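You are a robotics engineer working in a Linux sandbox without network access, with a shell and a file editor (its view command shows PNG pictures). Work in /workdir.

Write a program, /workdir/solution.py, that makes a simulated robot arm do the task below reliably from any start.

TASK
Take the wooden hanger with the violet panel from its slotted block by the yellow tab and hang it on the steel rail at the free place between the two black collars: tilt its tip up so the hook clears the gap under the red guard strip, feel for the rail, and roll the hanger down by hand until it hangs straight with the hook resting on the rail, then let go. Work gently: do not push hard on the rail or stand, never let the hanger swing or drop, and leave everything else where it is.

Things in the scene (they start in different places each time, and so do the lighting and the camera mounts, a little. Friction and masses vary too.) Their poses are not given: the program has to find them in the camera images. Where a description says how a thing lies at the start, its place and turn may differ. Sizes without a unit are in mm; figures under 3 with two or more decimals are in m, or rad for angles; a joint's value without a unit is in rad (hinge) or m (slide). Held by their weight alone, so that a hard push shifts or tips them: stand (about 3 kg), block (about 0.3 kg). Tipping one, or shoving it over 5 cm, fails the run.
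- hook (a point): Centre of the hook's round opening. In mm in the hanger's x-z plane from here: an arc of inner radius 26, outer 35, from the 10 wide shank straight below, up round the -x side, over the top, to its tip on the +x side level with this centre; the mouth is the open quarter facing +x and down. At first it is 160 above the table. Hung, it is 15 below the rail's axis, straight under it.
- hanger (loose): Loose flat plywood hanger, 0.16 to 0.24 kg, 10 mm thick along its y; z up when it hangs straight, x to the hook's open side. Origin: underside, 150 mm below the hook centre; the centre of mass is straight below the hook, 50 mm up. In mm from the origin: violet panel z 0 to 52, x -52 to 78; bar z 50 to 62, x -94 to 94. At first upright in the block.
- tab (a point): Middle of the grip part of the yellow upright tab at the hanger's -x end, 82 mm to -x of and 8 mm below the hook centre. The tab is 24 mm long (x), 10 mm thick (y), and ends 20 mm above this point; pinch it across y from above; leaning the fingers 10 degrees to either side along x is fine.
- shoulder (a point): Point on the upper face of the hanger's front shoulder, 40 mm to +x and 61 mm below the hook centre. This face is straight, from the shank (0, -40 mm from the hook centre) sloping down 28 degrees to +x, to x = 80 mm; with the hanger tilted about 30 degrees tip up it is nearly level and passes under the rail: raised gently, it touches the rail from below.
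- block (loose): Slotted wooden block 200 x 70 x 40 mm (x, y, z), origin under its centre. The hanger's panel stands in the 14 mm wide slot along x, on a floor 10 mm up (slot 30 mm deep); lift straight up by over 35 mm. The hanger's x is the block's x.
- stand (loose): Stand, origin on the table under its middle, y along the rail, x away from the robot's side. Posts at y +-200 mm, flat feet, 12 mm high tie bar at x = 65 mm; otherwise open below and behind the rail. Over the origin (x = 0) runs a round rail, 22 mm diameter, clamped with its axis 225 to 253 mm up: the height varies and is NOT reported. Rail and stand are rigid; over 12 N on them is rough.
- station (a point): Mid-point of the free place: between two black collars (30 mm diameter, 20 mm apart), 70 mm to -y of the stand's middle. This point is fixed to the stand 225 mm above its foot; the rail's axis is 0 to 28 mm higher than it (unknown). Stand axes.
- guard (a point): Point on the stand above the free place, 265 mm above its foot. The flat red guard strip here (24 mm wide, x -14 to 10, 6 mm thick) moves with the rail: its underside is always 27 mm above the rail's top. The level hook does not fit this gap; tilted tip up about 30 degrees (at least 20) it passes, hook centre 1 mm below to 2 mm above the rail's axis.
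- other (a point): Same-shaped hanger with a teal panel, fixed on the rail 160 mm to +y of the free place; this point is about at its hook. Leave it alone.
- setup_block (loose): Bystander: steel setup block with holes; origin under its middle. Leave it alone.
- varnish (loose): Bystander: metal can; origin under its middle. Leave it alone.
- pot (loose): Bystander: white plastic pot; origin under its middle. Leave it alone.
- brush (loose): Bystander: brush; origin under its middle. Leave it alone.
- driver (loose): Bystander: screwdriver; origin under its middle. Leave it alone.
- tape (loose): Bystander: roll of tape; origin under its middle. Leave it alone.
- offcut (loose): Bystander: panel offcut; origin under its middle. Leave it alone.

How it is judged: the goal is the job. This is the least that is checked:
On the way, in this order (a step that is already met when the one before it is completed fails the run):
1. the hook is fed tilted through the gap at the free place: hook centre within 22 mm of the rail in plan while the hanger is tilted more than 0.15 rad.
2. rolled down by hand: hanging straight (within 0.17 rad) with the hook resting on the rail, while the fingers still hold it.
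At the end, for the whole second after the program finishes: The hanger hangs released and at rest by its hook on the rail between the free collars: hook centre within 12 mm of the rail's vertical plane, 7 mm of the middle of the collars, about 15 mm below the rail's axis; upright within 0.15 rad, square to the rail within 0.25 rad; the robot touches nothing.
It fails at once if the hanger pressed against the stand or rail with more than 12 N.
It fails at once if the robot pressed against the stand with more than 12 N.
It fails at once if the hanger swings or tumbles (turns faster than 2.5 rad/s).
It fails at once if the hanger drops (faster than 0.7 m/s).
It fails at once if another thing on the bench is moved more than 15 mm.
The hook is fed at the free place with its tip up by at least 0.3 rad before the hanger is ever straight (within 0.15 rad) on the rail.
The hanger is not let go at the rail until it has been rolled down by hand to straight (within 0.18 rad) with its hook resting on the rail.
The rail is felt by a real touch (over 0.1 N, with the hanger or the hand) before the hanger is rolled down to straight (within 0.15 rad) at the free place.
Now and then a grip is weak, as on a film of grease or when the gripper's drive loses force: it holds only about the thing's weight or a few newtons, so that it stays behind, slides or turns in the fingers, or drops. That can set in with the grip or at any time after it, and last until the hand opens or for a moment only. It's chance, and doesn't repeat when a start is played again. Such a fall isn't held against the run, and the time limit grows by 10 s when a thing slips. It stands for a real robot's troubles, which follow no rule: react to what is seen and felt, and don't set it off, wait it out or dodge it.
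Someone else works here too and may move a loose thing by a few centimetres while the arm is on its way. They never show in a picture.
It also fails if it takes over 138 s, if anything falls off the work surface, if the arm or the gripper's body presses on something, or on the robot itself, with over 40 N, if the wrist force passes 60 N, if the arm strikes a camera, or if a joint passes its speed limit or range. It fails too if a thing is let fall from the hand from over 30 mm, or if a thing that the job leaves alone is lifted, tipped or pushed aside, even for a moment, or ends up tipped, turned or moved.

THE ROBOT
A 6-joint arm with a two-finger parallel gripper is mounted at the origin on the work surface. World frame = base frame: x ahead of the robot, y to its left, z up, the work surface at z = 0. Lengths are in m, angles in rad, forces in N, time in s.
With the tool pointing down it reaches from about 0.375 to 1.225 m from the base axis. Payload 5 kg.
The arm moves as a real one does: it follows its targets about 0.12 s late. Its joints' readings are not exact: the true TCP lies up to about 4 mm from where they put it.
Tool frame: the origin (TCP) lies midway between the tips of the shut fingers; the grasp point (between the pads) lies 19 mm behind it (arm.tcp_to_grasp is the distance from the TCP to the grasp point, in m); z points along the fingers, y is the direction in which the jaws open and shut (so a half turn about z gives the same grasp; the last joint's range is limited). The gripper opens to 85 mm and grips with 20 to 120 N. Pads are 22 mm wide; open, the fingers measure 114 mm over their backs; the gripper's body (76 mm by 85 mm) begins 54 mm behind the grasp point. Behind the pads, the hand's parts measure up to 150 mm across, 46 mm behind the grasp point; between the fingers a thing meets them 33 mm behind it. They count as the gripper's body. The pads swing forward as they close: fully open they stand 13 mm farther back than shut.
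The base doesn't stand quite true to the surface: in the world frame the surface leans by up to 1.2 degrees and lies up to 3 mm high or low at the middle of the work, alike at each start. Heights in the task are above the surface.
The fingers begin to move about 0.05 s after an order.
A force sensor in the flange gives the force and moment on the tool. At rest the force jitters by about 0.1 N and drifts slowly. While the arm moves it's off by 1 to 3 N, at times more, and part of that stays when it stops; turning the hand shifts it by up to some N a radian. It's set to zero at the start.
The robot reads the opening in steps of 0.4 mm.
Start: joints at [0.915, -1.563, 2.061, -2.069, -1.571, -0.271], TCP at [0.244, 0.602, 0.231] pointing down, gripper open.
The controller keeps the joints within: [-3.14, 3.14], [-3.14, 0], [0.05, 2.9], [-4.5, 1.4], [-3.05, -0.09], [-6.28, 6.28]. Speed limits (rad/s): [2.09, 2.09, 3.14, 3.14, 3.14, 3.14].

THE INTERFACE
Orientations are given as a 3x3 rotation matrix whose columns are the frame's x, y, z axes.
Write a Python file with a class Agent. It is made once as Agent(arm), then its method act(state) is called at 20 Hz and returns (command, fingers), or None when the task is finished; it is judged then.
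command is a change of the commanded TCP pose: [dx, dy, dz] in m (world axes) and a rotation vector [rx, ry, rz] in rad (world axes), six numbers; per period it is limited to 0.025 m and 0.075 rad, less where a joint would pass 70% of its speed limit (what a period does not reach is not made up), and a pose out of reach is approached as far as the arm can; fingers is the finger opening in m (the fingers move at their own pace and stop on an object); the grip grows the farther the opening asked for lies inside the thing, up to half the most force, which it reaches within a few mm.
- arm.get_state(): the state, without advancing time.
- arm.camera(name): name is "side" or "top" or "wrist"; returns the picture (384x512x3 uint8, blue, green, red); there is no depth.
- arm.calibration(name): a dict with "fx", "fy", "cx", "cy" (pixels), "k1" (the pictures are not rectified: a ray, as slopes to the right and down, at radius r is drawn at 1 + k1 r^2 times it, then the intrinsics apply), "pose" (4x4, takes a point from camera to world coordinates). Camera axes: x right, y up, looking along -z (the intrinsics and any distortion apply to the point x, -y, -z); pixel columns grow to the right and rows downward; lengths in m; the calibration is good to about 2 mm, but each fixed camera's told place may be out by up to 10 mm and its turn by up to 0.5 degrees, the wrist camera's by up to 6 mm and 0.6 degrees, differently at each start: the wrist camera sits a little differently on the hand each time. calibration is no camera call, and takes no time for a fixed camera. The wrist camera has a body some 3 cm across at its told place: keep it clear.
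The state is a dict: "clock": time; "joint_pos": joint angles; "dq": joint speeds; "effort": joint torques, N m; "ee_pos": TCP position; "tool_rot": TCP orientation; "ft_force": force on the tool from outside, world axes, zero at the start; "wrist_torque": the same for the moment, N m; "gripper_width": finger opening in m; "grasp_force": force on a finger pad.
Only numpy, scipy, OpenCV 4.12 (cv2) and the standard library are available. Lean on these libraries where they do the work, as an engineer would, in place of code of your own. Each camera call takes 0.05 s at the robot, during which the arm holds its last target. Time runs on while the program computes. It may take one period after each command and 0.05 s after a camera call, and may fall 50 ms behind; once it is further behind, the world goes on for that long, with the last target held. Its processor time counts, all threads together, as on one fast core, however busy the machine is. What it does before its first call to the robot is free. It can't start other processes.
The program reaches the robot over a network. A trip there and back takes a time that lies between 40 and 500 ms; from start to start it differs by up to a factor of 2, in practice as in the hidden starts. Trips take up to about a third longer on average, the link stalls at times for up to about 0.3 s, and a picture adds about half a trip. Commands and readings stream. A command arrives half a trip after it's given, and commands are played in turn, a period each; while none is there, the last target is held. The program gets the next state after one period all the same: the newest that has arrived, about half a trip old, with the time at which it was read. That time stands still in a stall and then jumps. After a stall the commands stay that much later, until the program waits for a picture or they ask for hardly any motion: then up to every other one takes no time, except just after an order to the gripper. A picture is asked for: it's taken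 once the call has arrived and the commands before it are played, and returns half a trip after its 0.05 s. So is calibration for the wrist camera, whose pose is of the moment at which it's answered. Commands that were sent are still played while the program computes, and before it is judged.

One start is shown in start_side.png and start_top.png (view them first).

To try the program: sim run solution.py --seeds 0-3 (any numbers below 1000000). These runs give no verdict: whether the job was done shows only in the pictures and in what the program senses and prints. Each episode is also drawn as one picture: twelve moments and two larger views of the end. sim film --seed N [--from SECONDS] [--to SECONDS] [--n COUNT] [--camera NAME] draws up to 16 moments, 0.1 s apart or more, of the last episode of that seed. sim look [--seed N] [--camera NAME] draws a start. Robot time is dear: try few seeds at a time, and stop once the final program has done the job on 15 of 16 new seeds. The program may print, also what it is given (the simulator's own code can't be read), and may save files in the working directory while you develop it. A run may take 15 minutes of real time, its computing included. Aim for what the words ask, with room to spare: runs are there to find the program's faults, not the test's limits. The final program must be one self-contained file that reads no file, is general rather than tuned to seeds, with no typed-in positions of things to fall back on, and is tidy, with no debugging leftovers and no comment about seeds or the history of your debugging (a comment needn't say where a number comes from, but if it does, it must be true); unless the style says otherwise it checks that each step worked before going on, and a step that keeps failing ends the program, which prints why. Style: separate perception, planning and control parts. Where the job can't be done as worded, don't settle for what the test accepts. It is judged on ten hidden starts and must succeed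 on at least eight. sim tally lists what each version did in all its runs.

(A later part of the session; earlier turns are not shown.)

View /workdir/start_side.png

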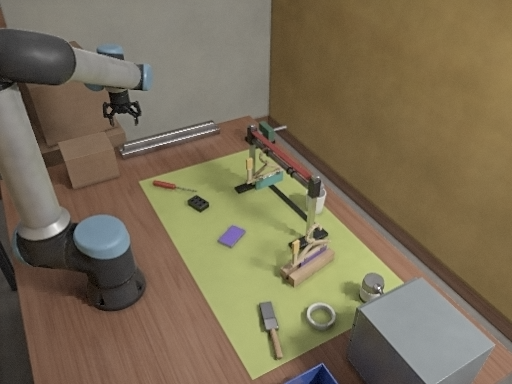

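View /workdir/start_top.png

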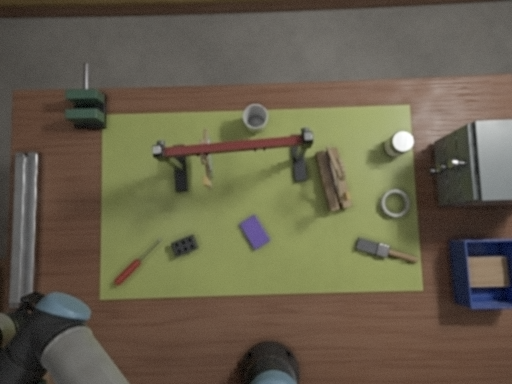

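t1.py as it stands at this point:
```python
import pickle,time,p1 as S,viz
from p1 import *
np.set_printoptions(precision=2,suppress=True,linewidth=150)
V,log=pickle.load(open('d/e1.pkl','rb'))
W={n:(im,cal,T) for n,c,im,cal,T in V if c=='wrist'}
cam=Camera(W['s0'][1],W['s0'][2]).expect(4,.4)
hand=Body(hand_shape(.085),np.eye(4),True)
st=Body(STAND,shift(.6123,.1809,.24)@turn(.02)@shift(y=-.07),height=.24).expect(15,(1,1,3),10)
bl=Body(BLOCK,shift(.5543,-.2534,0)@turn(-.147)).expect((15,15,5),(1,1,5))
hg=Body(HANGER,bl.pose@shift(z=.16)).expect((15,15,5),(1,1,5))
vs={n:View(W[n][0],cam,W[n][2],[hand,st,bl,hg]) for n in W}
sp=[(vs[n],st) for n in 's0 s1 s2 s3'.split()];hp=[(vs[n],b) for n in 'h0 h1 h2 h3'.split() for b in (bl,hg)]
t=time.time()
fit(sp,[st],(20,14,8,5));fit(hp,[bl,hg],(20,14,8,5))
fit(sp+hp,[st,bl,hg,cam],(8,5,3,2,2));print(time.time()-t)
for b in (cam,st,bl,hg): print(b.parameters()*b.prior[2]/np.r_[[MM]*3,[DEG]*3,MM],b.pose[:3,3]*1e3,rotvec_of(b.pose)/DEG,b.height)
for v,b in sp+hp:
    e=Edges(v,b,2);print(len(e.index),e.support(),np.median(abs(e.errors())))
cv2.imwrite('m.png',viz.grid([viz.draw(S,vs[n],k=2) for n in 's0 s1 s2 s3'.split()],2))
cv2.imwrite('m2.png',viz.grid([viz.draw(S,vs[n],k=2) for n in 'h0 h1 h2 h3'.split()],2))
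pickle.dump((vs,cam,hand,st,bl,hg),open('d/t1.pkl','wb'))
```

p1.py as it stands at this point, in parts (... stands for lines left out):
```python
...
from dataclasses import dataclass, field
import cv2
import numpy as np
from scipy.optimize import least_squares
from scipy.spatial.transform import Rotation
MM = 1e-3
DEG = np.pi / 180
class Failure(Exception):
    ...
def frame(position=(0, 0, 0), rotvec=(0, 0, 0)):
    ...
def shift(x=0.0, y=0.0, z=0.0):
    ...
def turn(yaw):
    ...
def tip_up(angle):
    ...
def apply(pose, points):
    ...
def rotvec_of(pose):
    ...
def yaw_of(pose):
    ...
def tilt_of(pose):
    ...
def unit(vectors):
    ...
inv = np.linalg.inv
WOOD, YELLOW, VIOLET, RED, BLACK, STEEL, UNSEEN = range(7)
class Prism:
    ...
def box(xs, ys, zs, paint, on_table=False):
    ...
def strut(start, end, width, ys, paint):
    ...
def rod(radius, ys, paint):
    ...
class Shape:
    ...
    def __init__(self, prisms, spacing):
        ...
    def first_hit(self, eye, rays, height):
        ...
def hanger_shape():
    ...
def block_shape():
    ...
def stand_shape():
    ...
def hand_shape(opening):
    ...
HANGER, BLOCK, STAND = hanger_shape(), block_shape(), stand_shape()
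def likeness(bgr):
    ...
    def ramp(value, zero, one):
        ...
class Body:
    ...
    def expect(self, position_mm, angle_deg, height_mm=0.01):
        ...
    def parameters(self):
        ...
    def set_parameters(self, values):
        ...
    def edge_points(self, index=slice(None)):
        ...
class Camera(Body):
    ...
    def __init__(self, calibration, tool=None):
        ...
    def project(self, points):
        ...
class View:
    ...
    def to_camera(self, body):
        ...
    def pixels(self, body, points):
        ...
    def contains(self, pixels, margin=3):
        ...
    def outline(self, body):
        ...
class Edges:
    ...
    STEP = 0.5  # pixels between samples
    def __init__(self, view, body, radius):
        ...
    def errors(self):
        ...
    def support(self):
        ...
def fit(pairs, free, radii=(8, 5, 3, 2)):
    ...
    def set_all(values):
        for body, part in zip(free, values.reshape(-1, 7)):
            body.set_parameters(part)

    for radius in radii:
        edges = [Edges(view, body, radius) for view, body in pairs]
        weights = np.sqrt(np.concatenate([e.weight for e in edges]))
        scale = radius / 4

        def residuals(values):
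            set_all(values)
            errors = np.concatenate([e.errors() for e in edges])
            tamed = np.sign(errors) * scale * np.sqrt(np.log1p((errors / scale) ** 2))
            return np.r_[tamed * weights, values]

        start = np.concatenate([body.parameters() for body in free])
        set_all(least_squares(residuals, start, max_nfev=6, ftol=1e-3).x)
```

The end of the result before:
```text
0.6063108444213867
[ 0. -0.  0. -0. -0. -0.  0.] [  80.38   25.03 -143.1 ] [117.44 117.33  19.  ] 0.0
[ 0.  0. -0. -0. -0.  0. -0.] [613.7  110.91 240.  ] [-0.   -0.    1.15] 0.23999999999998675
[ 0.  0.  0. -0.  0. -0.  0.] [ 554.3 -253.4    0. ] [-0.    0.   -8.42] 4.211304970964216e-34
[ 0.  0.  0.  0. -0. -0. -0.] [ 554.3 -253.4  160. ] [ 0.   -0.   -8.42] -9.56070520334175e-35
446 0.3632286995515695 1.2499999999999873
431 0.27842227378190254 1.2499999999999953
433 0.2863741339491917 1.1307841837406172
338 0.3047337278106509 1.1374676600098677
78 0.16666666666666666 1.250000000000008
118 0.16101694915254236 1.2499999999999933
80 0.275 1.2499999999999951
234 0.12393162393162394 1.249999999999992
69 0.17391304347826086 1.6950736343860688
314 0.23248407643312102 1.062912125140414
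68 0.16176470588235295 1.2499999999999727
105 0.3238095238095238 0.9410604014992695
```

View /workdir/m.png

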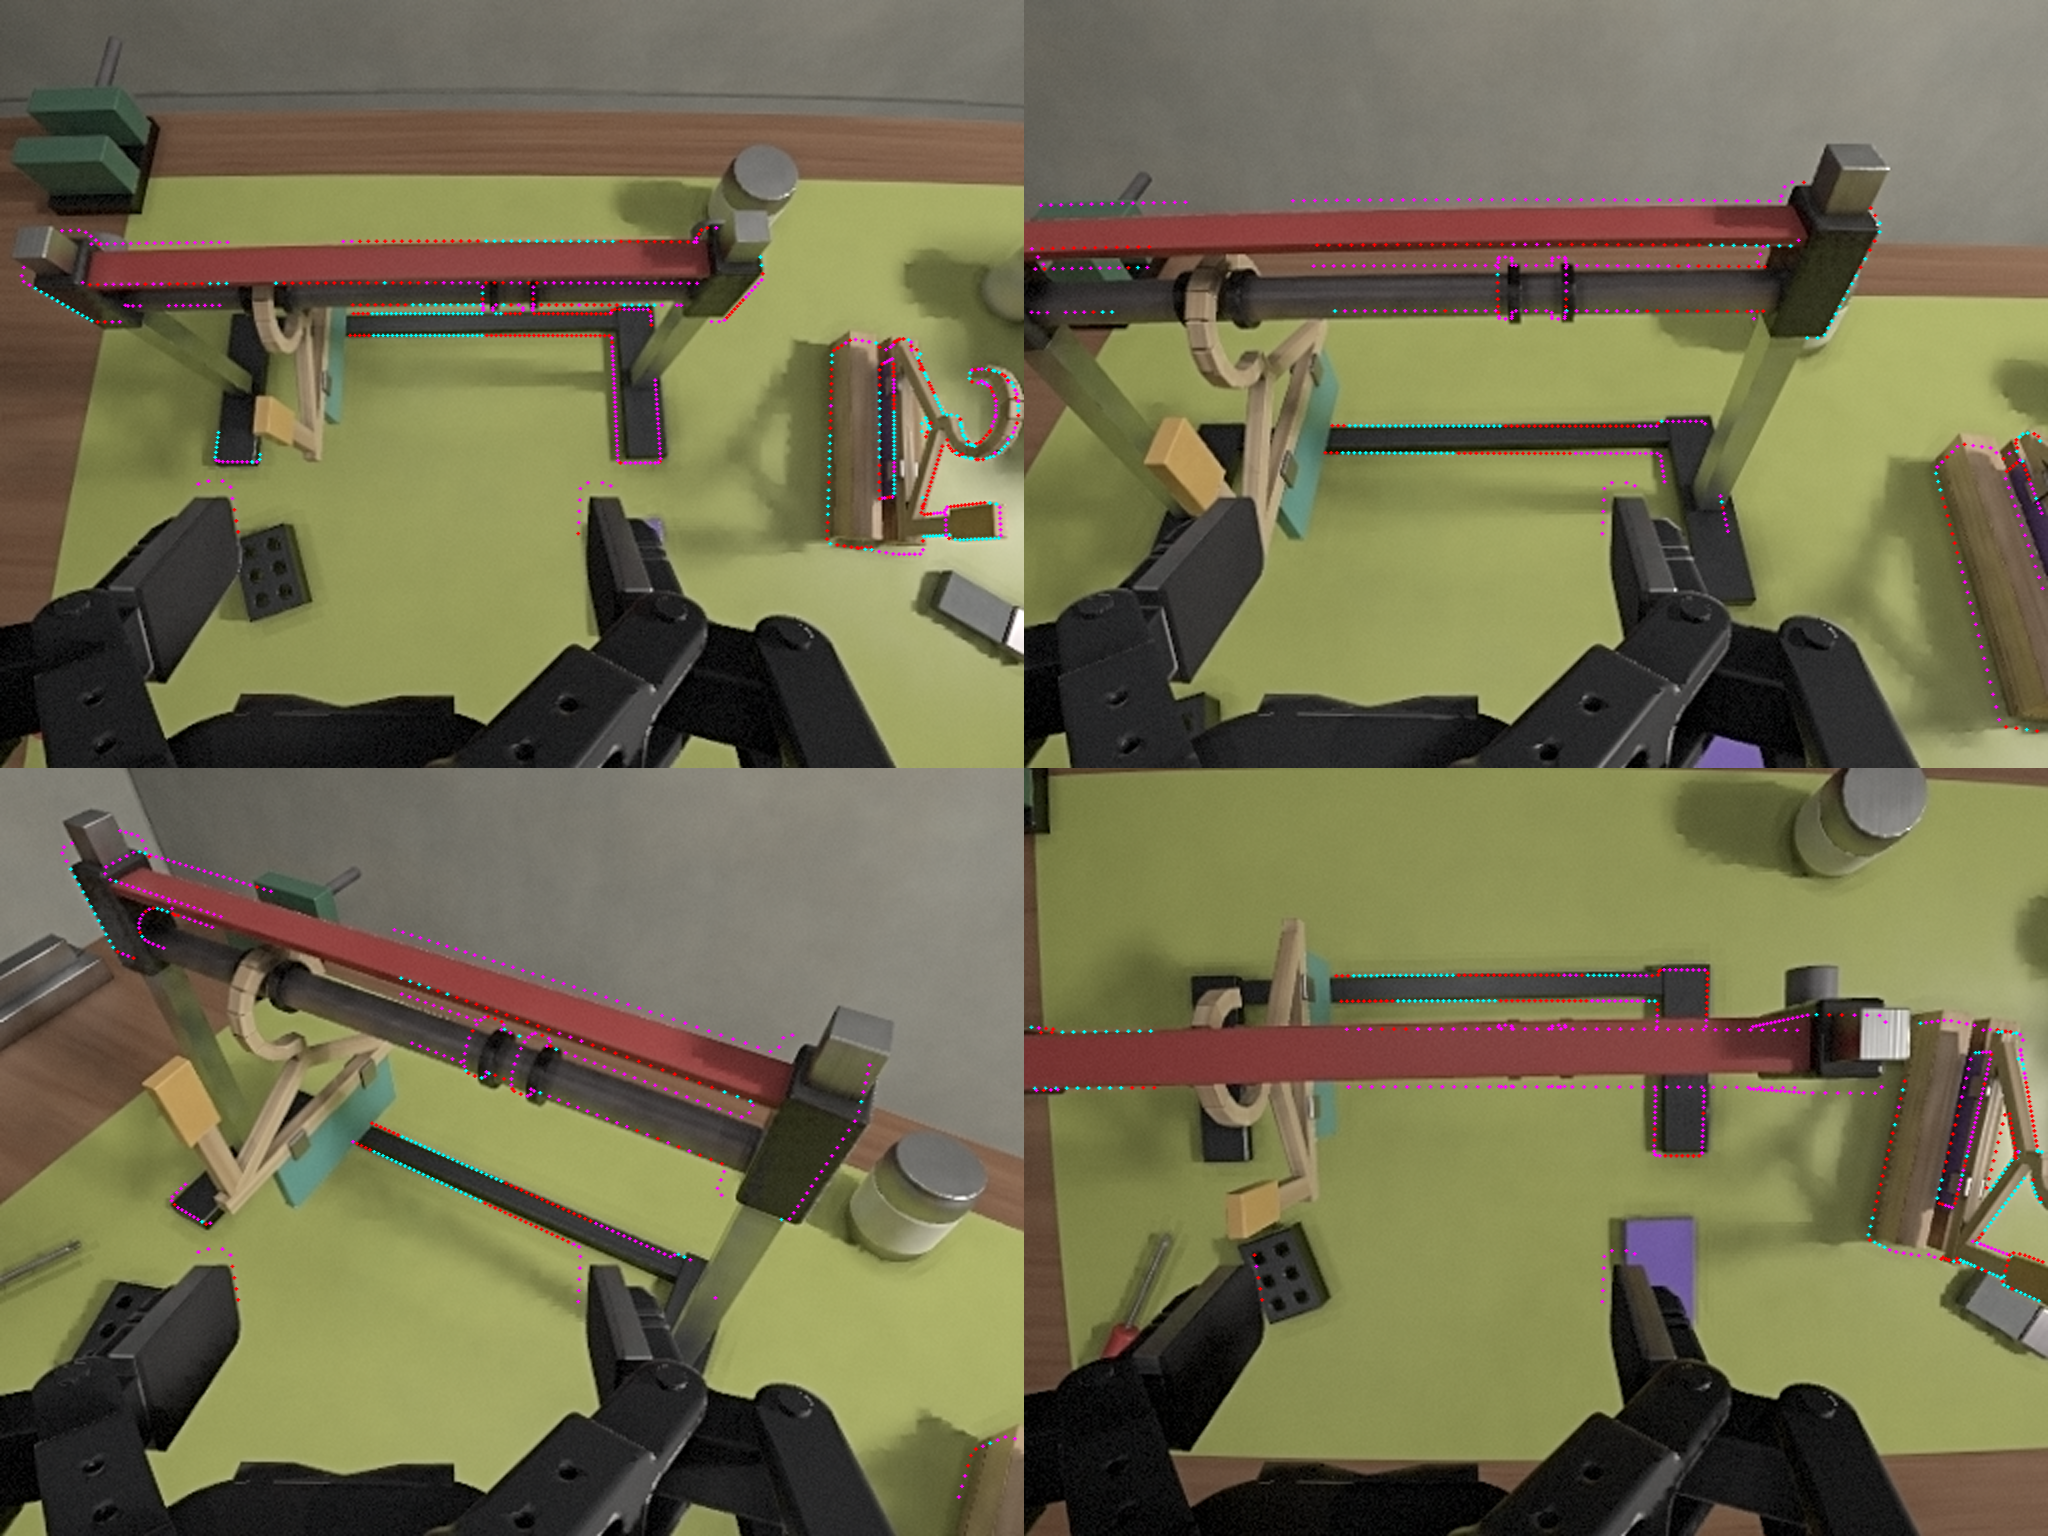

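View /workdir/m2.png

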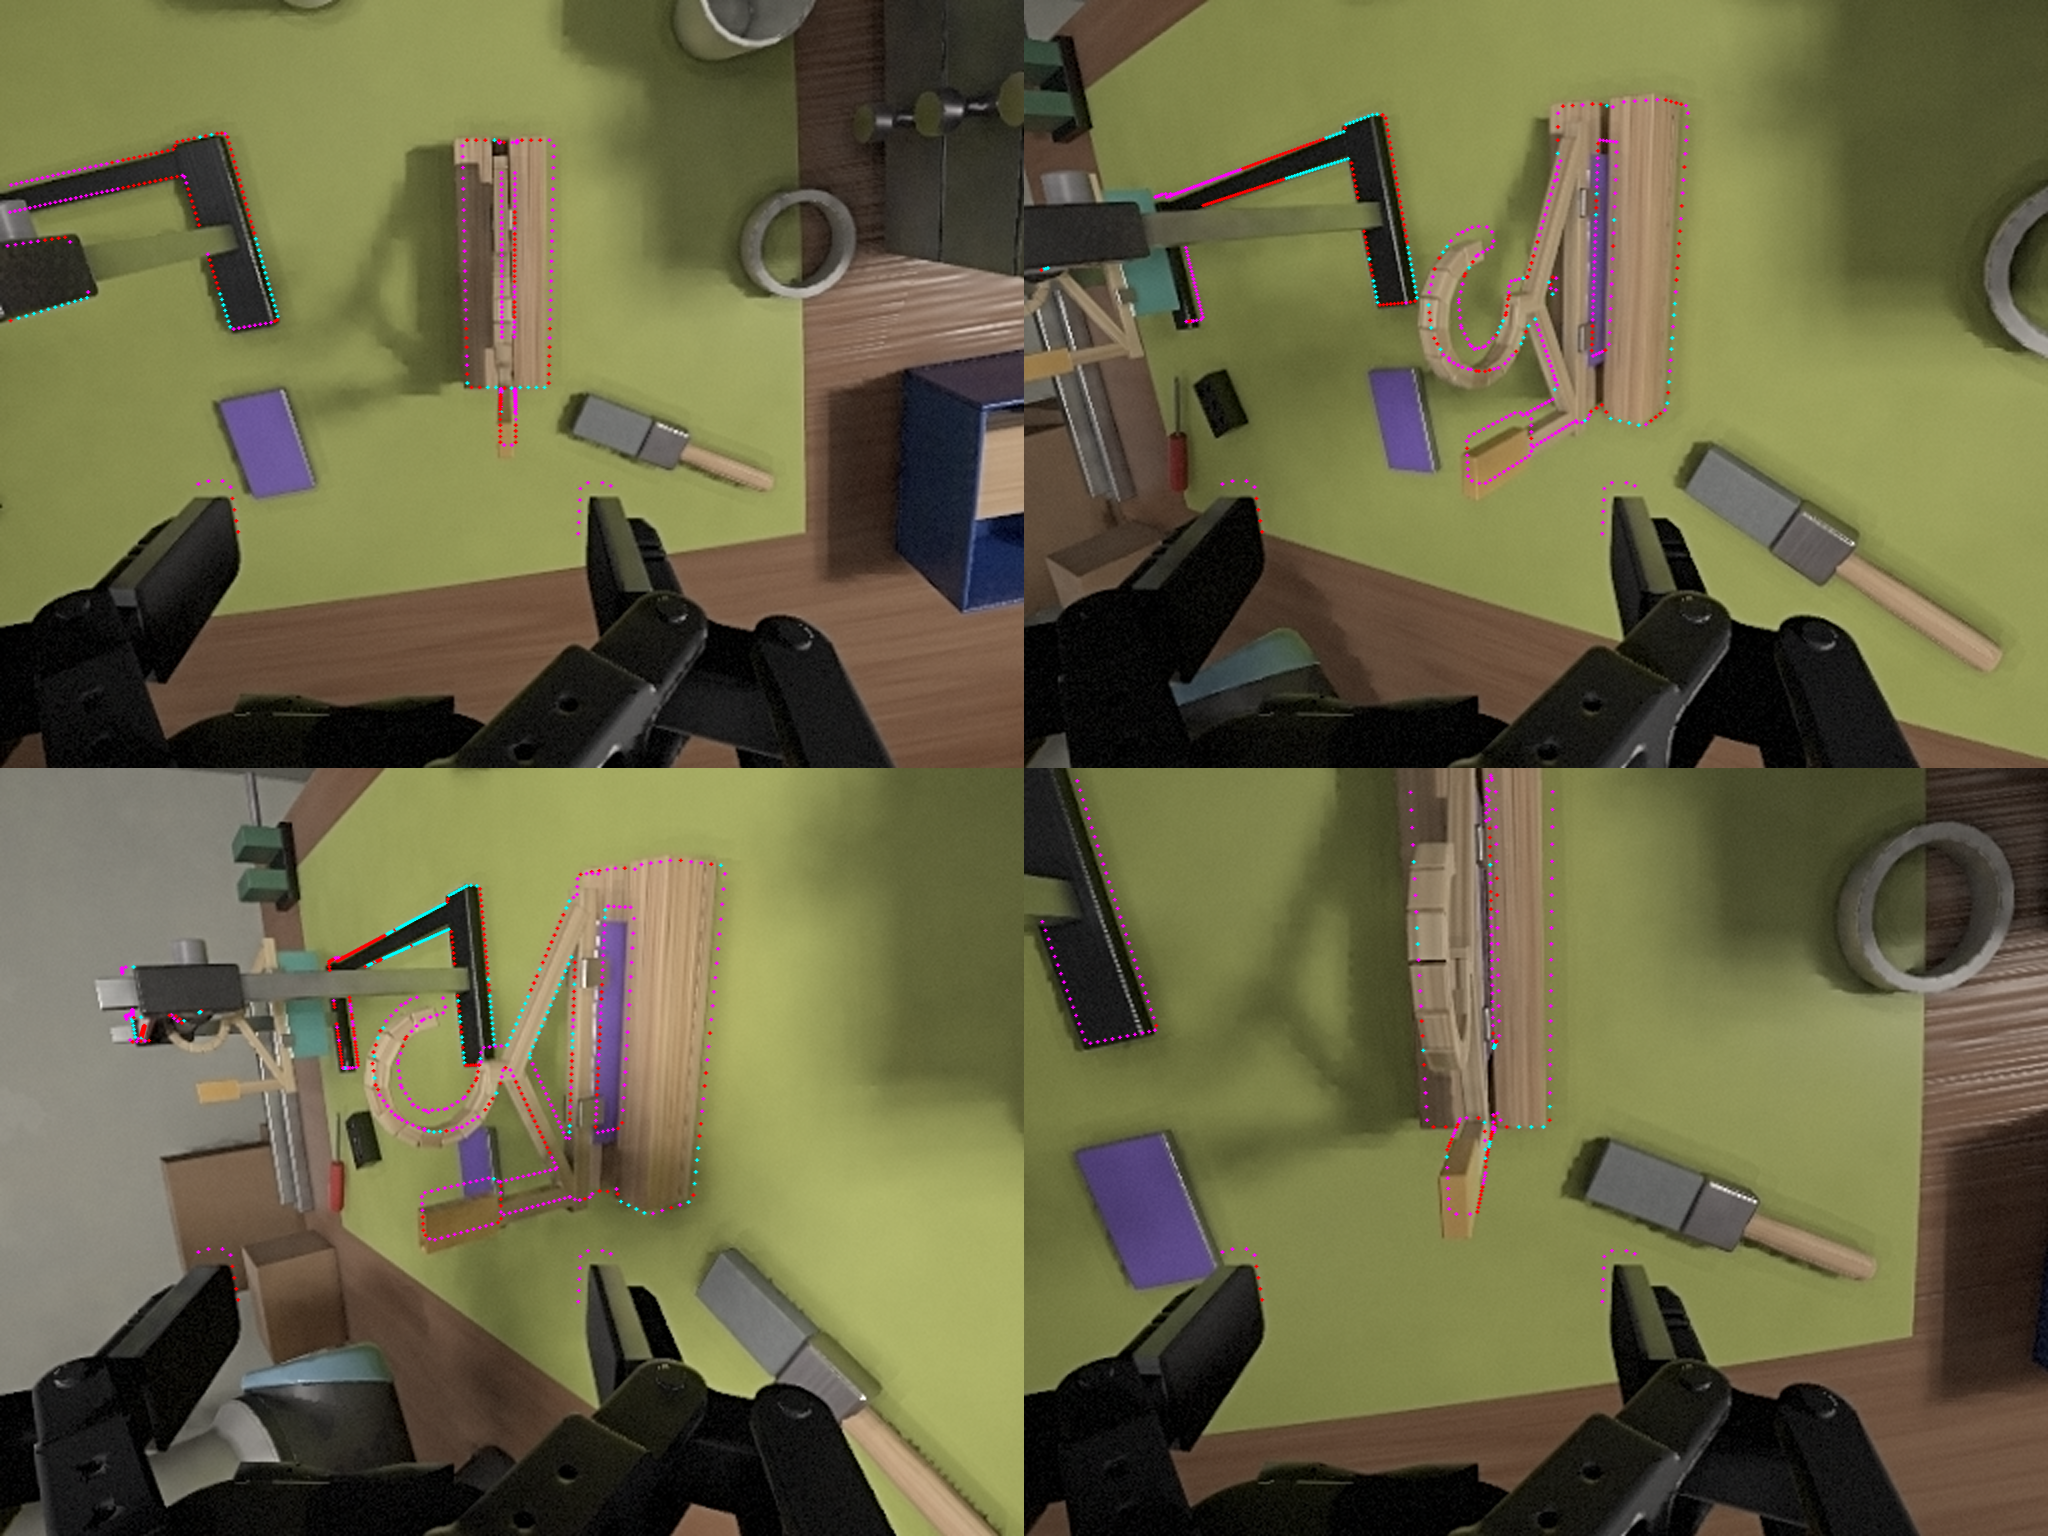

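```bash
cd /workdir; python3 - <<'E'
s=open('p1.py').read()
s=s.replace('''        def residuals(values):
            set_all(values)
''','''        start = np.concatenate([body.parameters() for body in free])

        def residuals(change):
            values = start + change
            set_all(values)
''').replace('''        start = np.concatenate([body.parameters() for body in free])
        set_all(least_squares(residuals, start, max_nfev=6, ftol=1e-3).x)''','''        set_all(start + least_squares(residuals, 0 * start, max_nfev=8, ftol=1e-3).x)''')
open('p1.py','w').write(s)
E
cat > faces.py <<'E'
import numpy as np
def faces(S,pairs,known=()):
    """signed mean residual (mm) per edge line, from which face offsets are regressed"""
    by={}
    for v,b in pairs: by.setdefault(id(b.shape),[]).append((v,b))
    for prs in by.values():
        sh=prs[0][1].shape; P=sh.planes; A=[];y=[]
        part=np.searchsorted(sh.first_plane,np.arange(len(P)),side='right')-1
        def fid(n,p,paint):
            c=np.abs(P[:,:3]-n).sum(1)+np.abs(P[:,3]-p@n)*1e3+(sh.paint[part]!=paint); return c.argmin()
        for v,b in prs:
            e=S.Edges(v,b,3); er=e.errors()
            for i,r,w,ac in zip(e.index,er,e.weight,e.across):
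                if w<.25: continue
                na,nb,t=sh.normals_a[i],sh.normals_b[i],sh.tangents[i]
                M=np.linalg.inv(np.array([na,nb,t])); p=b.edge_points([i]); p0=v.pixels(b,p)
                row=np.zeros(len(P))
                for k,n in enumerate((na,nb)): row[fid(n,sh.points[i],sh.edge_paint[i])]+=(v.pixels(b,p+M[:,k]*1e-3)-p0)[0]@ac
                A.append(row);y.append(-r)
        A=np.array(A);y=np.array(y);w=np.ones(len(y))
        for _ in range(8):
            H=(A.T*w)@A+np.eye(len(P))*.3; x=np.linalg.solve(H,(A.T*w)@y); w=1/(1+((A@x-y)/.4)**2)
        sd=.4*np.sqrt(np.diag(np.linalg.inv(H)))
        for k in np.unique(part):
            o=[f"({P[j,0]:.1f},{P[j,1]:.0f},{P[j,2]:.1f})d={P[j,3]*1e3:.0f}:{x[j]:+.1f}" for j in np.flatnonzero(part==k) if sd[j]<.3]
            if o: print(k,sh.paint[k],' '.join(o))
        print()
E
cat >> t1.py <<'E'
import faces; faces.faces(S,sp+hp)
E
OMP_NUM_THREADS=1 python3 t1.py
```

View /workdir/m.png

View /workdir/m2.png

```text
0.792156457901001
[ 1.51  2.08 -1.17  0.06 -0.12 -0.85  0.  ] [  81.99   26.53 -141.33] [116.52 118.11  18.66] 0.0
[  5.77  -6.8   -6.21   0.12   0.72   0.35 -11.56] [619.6  104.23 233.79] [0.11 0.72 1.5 ] 0.2284414918027572
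[ 2.57  0.98  0.32  1.04  0.65  0.29 -0.  ] [ 556.99 -252.81    0.32] [ 1.09  0.58 -8.13] -1.171484216003846e-22
[-5.94  1.66  0.11 -0.63  0.23  0.39 -0.  ] [ 548.67 -250.88  160.11] [-0.62  0.28 -8.03] -9.763182479009278e-23
464 0.8685344827586207 0.31640689820051227
446 0.7982062780269058 0.2400549501180641
441 0.8344671201814059 0.2644234150648015
348 0.9310344827586207 0.30564390122890805
77 1.0 0.2652404308319103
110 0.7818181818181819 0.46436819061636125
83 0.9397590361445783 0.17847593128680428
240 0.85 0.4275582134723679
70 0.9571428571428572 0.4488376826047903
319 0.7586206896551724 0.5192121658474178
69 0.8695652173913043 0.3032294362783294
132 0.9015151515151515 0.37372062727808586
0 5 (0.8,0,0.6)d=11:-0.7 (0.6,0,0.8)d=11:+0.1 (-0.9,0,-0.4)d=11:-0.2
1 4 (0.8,0,0.6)d=15:-0.2 (0.6,0,0.8)d=15:-0.5 (-0.8,0,-0.6)d=15:-0.5 (-0.6,0,-0.8)d=15:-0.3 (-0.0,-1,-0.0)d=16:+0.1 (0.0,1,0.0)d=-10:-0.8
2 4 (-0.0,-1,-0.0)d=-10:+0.1 (0.0,1,0.0)d=16:-0.2
3 3 (0.0,0,-1.0)d=-38:-1.4 (1.0,0,-0.0)d=10:-0.4 (0.0,0,1.0)d=44:+0.0 (-1.0,0,-0.0)d=14:-0.1
4 4 (0.0,0,-1.0)d=0:+0.3 (1.0,0,-0.0)d=75:+0.6 (0.0,0,1.0)d=12:-1.3 (-1.0,0,-0.0)d=-55:-0.4
6 4 (0.0,0,-1.0)d=18:-0.6 (1.0,0,-0.0)d=16:-0.6 (0.0,0,1.0)d=50:+0.3 (-1.0,0,-0.0)d=16:+0.6 (-0.0,-1,-0.0)d=146:-0.6
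8 4 (1.0,0,-0.0)d=80:+0.3 (-1.0,0,-0.0)d=80:+0.0 (-0.0,-1,-0.0)d=150:+0.4 (0.0,1,0.0)d=-110:-0.6
9 4 (0.0,1,0.0)d=286:-1.2
11 4 (0.0,1,0.0)d=290:+2.1

0 0 (0.0,0,-1.0)d=0:-1.1 (1.0,0,-0.0)d=100:+0.1 (0.0,0,1.0)d=40:-0.3 (-1.0,0,-0.0)d=100:+0.1 (-0.0,-1,-0.0)d=35:+0.0 (0.0,1,0.0)d=-7:-0.1
1 0 (-0.0,-1,-0.0)d=-7:-0.1 (0.0,1,0.0)d=35:+0.2

0 0 (1.0,0,0.2)d=34:+0.4 (-1.0,0,-0.2)d=-25:-1.8 (0.2,0,-1.0)d=7:+0.2 (-0.0,-1,-0.0)d=5:-0.2 (0.0,1,0.0)d=5:-0.1
1 0 (0.8,0,0.6)d=34:+1.1 (-0.8,0,-0.6)d=-25:-1.6
2 0 (0.4,0,0.9)d=34:+1.0 (-0.4,0,-0.9)d=-25:-1.1
3 0 (-0.1,0,1.0)d=34:+0.5 (0.1,0,-1.0)d=-25:-0.7
4 0 (-0.5,0,0.9)d=34:+0.5 (0.5,0,-0.9)d=-25:-0.4
5 0 (-0.9,0,0.5)d=34:+0.2 (0.9,0,-0.5)d=-25:-0.4
6 0 (-1.0,0,0.1)d=34:+0.2 (1.0,0,-0.1)d=-25:-0.1
7 0 (-0.9,0,-0.4)d=34:+0.4 (0.9,0,0.4)d=-25:+0.1
8 0 (-0.6,0,-0.8)d=34:+0.5 (0.6,0,0.8)d=-25:-0.0
9 0 (0.2,0,1.0)d=-25:-1.0
10 0 (1.0,0,-0.0)d=5:+0.8
11 0 (-0.5,0,-0.9)d=44:+1.0 (0.5,0,0.9)d=-35:+0.1
12 0 (-0.5,0,0.9)d=-35:+0.0 (0.5,0,-0.9)d=44:+0.8
13 0 (0.0,0,-1.0)d=100:+0.9 (0.0,0,1.0)d=-88:-0.3 (-1.0,0,-0.0)d=94:-0.2
14 0 (1.0,0,-0.0)d=-74:-1.2 (-1.0,0,-0.0)d=90:-1.0
15 1 (0.0,0,-1.0)d=32:+0.3 (1.0,0,-0.0)d=-70:+0.0 (0.0,0,1.0)d=12:+0.5 (-1.0,0,-0.0)d=94:-0.7 (-0.0,-1,-0.0)d=5:+0.3 (0.0,1,0.0)d=5:-0.3
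16 2 (1.0,0,-0.0)d=78:+0.0
```

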